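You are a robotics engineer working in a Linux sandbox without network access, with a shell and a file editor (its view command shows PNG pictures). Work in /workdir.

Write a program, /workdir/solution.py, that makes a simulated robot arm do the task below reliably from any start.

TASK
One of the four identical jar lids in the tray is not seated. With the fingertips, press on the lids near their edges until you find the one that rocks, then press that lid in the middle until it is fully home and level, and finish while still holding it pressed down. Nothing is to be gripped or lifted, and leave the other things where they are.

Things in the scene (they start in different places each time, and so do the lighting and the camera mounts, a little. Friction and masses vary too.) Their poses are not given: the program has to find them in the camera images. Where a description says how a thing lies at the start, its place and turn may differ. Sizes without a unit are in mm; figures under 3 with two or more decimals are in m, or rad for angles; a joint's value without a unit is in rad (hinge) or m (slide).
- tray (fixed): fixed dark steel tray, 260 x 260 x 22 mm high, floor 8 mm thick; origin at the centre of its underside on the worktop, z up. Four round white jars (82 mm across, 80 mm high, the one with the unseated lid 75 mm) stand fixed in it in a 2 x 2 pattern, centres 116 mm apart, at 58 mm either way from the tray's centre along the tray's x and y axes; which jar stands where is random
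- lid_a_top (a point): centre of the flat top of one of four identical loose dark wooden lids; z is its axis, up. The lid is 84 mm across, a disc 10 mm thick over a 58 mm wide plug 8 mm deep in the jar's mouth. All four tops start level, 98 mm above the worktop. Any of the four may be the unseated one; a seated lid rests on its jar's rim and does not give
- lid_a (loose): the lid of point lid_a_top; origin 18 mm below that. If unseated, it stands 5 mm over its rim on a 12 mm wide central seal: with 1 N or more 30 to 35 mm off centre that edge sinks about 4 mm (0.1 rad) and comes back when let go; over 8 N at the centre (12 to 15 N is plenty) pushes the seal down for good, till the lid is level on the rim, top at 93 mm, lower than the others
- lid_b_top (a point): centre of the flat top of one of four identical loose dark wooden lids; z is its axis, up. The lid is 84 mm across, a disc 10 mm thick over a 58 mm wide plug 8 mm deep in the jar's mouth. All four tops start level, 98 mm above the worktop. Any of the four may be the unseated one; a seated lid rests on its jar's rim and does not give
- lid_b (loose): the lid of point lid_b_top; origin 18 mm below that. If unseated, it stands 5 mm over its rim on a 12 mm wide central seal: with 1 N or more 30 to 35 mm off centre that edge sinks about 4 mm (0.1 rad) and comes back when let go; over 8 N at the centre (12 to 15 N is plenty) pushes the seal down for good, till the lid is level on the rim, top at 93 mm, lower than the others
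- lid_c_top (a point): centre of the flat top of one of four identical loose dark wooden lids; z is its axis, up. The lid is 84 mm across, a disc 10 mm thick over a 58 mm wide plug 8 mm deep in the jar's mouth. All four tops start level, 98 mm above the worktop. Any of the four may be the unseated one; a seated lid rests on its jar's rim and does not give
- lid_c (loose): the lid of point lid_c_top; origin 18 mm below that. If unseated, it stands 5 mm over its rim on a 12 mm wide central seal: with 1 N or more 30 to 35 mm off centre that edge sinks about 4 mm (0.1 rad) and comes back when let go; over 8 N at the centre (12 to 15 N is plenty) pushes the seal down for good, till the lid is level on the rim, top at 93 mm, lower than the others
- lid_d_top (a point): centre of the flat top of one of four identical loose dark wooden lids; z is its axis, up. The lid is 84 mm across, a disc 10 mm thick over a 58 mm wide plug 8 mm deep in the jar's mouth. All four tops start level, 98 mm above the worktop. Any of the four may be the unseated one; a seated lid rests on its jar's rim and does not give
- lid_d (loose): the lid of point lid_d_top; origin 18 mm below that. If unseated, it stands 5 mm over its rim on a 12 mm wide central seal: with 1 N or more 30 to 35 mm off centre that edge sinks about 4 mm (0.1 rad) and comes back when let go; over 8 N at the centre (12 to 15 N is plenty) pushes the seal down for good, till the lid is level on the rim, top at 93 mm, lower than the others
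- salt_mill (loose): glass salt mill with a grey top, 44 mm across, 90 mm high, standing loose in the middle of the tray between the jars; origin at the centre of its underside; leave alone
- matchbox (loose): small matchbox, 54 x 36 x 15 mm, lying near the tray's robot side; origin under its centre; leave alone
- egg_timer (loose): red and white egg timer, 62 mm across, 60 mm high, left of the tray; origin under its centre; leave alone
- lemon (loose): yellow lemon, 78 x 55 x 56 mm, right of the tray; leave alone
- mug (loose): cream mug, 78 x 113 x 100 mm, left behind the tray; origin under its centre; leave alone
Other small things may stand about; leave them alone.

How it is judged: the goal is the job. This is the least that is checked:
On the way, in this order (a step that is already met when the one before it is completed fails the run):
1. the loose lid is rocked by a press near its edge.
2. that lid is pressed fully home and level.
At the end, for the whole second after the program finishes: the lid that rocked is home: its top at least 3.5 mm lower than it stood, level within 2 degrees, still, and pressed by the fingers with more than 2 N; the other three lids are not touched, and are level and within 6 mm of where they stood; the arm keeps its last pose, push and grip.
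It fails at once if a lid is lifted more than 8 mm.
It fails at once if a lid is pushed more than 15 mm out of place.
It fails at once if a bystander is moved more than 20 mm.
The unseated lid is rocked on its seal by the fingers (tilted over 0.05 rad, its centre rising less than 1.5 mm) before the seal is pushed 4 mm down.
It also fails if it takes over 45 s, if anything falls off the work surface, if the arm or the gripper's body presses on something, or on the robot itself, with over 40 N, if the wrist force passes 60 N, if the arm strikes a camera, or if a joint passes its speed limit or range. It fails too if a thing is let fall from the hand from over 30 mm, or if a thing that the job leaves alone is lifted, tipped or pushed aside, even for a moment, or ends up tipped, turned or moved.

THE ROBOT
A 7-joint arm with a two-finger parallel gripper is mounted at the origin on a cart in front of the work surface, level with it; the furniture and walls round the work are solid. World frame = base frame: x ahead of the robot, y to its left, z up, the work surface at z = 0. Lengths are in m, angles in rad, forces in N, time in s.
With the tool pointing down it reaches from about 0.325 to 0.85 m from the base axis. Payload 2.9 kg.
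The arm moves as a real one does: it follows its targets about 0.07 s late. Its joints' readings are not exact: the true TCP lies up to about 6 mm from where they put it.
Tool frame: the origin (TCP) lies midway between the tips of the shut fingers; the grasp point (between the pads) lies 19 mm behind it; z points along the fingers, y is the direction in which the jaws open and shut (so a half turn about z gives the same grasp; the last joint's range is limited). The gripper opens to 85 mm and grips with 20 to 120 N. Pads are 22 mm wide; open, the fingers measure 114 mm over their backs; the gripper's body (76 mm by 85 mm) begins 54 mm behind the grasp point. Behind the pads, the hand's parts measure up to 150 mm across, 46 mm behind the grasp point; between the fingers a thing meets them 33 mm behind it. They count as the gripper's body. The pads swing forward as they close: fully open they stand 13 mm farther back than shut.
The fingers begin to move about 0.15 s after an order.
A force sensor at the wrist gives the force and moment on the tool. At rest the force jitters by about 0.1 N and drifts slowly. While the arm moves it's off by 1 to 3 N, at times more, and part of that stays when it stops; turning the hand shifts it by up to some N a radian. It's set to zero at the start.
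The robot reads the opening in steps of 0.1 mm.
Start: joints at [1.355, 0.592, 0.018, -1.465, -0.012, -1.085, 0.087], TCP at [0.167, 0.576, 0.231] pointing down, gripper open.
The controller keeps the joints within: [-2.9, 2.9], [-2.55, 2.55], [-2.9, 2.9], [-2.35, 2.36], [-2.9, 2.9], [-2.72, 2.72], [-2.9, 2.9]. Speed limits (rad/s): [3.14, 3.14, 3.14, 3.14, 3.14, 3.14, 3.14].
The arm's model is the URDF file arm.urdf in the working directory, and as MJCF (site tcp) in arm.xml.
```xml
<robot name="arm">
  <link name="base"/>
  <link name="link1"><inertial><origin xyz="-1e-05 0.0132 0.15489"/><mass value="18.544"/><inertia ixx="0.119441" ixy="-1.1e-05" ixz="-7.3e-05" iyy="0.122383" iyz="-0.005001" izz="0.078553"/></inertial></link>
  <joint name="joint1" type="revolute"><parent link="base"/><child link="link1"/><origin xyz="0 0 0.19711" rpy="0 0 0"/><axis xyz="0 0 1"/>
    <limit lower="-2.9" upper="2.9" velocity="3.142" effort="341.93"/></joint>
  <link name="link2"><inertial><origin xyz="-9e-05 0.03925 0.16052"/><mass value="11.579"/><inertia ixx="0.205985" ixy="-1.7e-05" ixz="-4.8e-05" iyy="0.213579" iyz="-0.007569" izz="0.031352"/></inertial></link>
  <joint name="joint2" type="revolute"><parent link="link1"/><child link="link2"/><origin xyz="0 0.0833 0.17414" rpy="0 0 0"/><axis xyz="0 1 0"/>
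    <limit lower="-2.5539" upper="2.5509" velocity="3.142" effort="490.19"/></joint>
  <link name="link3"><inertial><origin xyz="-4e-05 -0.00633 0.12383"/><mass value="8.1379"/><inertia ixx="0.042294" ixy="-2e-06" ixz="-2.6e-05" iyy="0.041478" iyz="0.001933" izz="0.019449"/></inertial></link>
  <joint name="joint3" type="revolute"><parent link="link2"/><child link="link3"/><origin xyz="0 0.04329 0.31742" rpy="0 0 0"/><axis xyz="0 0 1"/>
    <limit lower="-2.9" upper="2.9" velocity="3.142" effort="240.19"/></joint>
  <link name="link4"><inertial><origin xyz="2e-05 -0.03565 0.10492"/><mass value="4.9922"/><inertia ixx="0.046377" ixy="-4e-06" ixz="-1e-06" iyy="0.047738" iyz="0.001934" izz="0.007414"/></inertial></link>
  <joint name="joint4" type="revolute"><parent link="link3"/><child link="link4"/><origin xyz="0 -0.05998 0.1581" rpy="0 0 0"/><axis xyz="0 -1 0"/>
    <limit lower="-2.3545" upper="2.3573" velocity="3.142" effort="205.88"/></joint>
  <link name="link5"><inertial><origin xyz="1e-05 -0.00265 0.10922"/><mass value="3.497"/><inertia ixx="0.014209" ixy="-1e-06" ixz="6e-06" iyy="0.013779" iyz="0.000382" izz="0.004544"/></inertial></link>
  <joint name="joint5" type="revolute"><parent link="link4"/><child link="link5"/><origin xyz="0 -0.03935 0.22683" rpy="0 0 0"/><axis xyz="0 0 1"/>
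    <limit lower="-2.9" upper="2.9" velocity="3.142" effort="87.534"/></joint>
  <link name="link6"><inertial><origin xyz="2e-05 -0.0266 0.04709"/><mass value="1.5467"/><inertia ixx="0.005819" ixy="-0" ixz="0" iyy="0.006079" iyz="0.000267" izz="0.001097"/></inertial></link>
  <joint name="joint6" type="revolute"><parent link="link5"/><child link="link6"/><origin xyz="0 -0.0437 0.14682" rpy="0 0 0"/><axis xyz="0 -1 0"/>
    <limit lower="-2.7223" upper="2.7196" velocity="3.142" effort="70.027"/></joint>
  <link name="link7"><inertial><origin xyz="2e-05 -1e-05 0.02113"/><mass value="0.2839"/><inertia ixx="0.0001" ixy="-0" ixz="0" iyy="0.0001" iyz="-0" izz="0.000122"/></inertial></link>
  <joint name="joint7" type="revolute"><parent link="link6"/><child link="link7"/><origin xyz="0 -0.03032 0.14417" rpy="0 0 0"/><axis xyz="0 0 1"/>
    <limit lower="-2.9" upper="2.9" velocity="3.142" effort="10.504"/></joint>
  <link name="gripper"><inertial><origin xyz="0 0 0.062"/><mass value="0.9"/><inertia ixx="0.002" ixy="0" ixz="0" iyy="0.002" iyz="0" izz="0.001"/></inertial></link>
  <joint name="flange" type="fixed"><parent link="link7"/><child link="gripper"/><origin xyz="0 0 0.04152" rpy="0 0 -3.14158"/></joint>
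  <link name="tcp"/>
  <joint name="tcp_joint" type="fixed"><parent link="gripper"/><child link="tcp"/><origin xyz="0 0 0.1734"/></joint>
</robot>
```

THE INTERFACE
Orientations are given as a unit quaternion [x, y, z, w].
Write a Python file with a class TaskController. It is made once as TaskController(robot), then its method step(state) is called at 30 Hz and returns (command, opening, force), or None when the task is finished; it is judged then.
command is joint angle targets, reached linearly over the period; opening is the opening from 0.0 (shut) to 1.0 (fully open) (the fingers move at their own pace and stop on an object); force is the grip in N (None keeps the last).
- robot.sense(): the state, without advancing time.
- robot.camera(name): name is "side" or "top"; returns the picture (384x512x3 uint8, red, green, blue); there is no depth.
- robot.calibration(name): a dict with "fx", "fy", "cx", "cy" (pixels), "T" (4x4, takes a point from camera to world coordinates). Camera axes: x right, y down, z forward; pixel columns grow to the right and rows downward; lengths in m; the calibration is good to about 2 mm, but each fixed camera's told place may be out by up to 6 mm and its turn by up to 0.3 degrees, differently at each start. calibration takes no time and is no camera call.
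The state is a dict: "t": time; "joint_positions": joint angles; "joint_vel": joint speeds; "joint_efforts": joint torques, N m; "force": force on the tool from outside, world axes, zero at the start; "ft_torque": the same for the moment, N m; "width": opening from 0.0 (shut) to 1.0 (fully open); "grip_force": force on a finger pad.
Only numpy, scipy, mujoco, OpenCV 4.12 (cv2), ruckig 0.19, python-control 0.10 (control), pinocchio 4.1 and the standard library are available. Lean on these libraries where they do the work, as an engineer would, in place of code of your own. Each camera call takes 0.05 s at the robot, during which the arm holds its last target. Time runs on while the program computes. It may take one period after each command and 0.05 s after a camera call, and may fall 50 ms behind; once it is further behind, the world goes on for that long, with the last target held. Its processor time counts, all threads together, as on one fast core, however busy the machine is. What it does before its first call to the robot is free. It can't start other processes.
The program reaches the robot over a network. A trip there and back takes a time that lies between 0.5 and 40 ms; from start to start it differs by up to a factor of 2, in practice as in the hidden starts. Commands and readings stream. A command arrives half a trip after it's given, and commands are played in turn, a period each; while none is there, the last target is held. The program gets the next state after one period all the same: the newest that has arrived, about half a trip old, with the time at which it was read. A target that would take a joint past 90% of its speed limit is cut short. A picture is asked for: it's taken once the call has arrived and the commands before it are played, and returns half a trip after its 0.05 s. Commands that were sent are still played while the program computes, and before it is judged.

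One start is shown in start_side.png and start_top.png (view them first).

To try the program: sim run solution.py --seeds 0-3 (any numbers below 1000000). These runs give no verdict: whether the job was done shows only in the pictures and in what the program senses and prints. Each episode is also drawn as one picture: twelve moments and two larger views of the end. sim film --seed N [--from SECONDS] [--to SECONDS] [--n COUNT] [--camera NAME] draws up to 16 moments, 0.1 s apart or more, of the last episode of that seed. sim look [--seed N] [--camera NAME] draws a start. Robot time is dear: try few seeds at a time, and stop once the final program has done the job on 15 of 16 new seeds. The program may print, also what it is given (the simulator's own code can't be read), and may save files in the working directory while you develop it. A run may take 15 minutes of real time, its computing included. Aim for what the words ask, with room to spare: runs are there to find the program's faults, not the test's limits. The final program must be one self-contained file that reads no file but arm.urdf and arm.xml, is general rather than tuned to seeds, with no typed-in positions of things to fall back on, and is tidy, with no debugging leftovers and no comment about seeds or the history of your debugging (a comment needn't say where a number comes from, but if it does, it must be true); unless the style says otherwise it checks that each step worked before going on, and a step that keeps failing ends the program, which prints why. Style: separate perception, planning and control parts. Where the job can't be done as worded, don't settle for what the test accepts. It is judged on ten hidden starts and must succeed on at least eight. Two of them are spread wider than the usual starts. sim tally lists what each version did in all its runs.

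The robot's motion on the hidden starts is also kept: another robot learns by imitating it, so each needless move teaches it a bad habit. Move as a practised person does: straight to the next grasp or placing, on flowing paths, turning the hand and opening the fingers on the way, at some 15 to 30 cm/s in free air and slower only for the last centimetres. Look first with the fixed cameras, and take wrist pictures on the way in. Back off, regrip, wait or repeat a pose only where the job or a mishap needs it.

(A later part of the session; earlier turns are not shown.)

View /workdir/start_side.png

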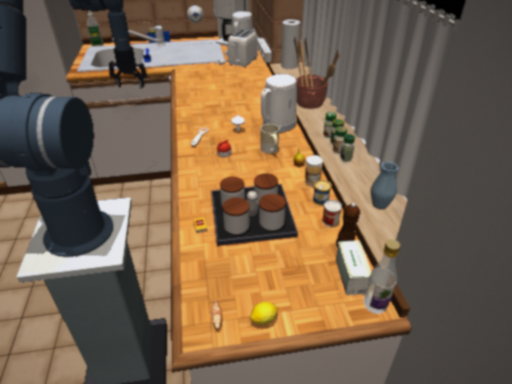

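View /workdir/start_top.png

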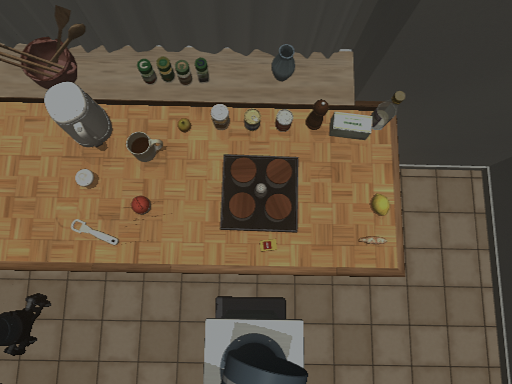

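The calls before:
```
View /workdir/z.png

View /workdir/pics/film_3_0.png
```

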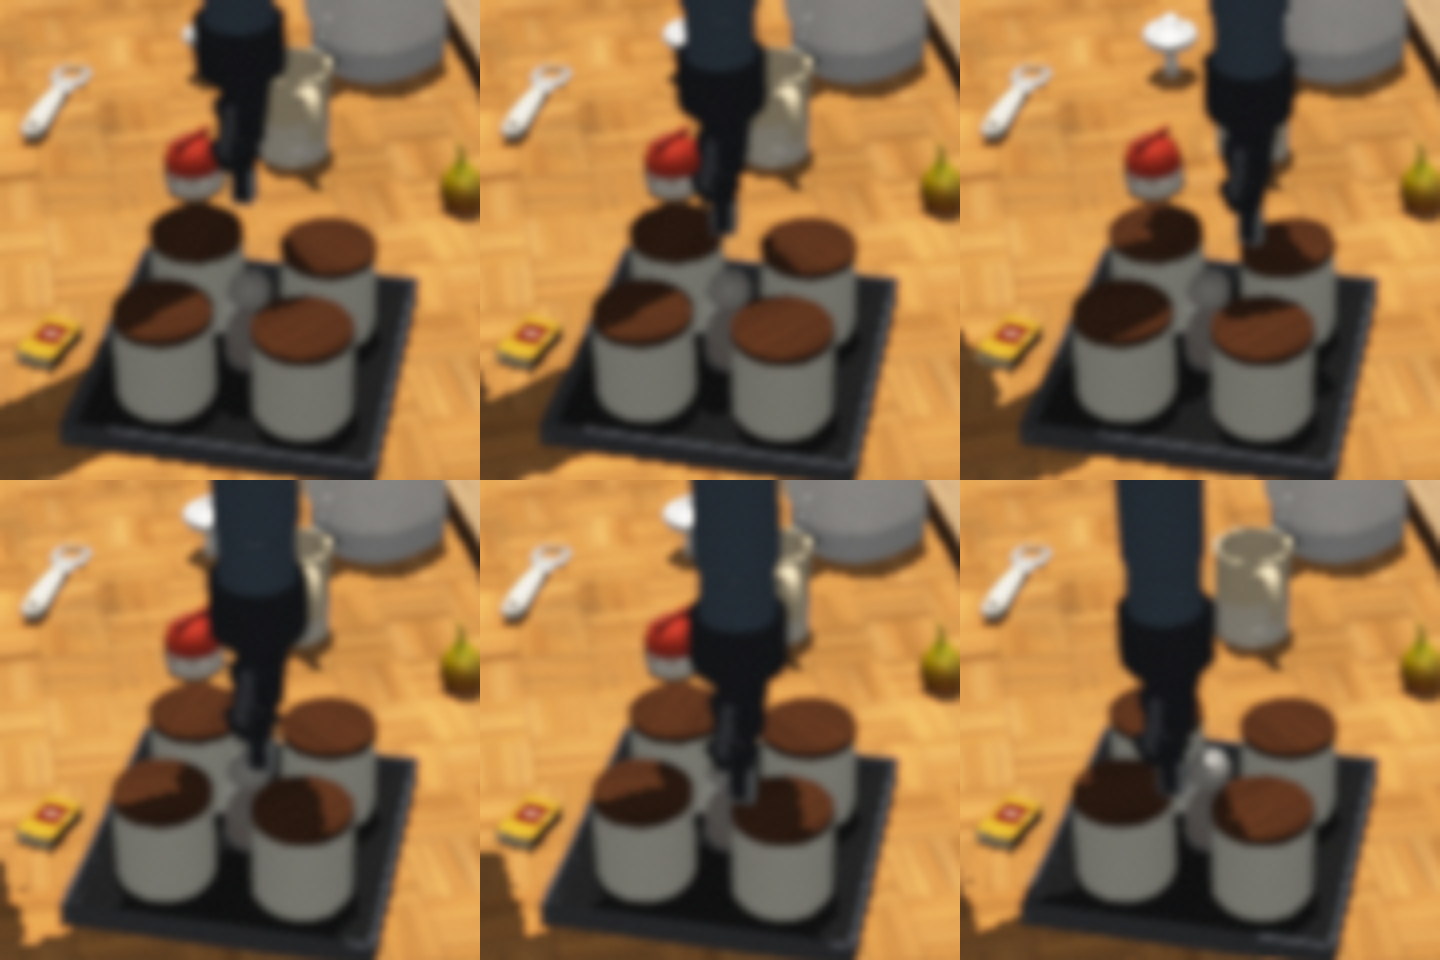

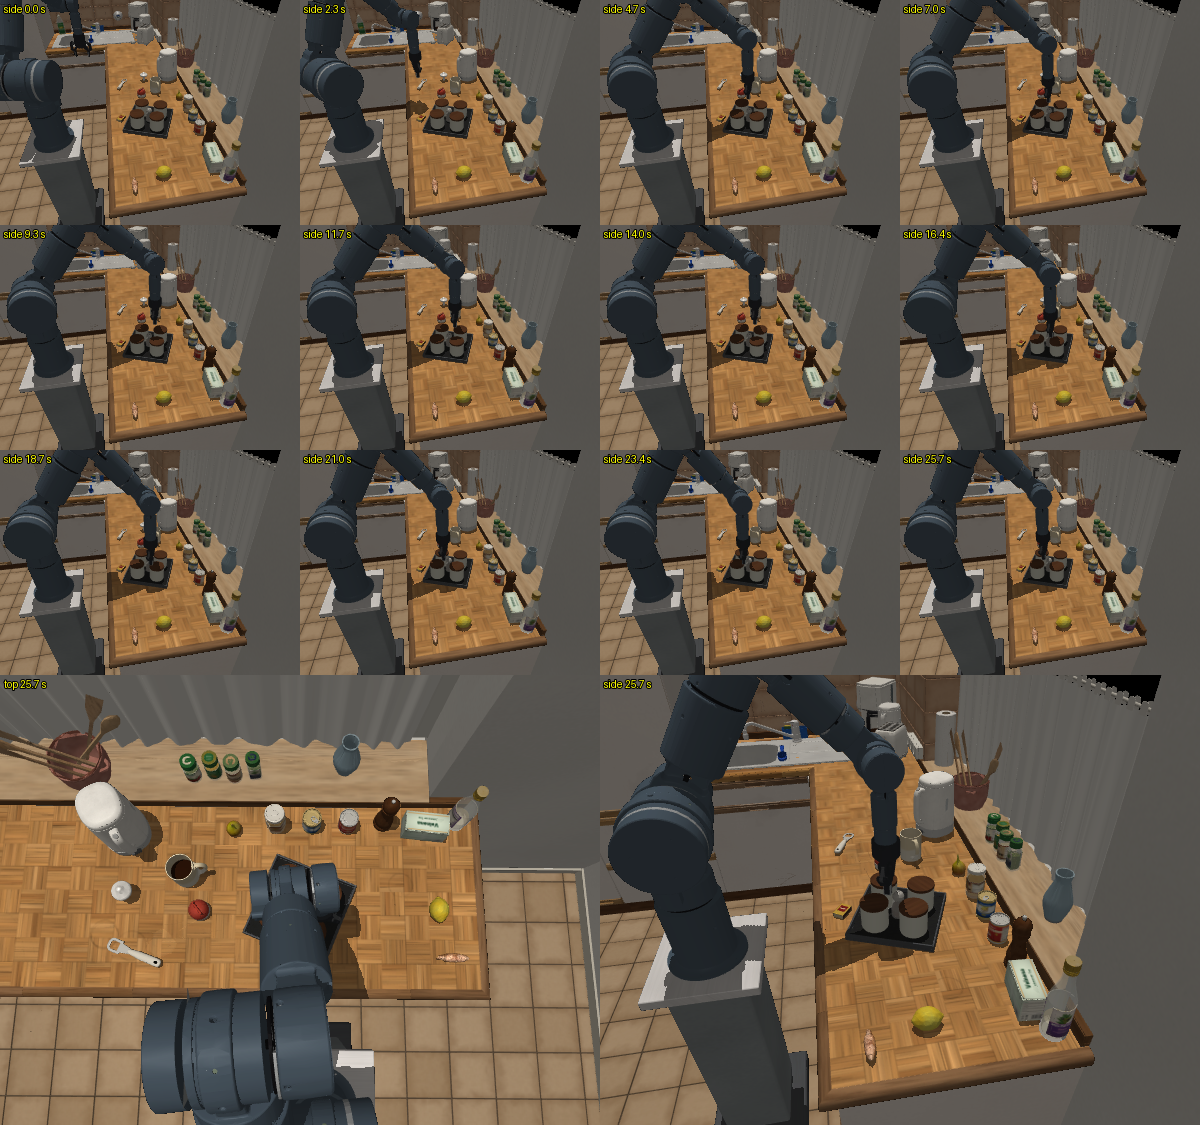

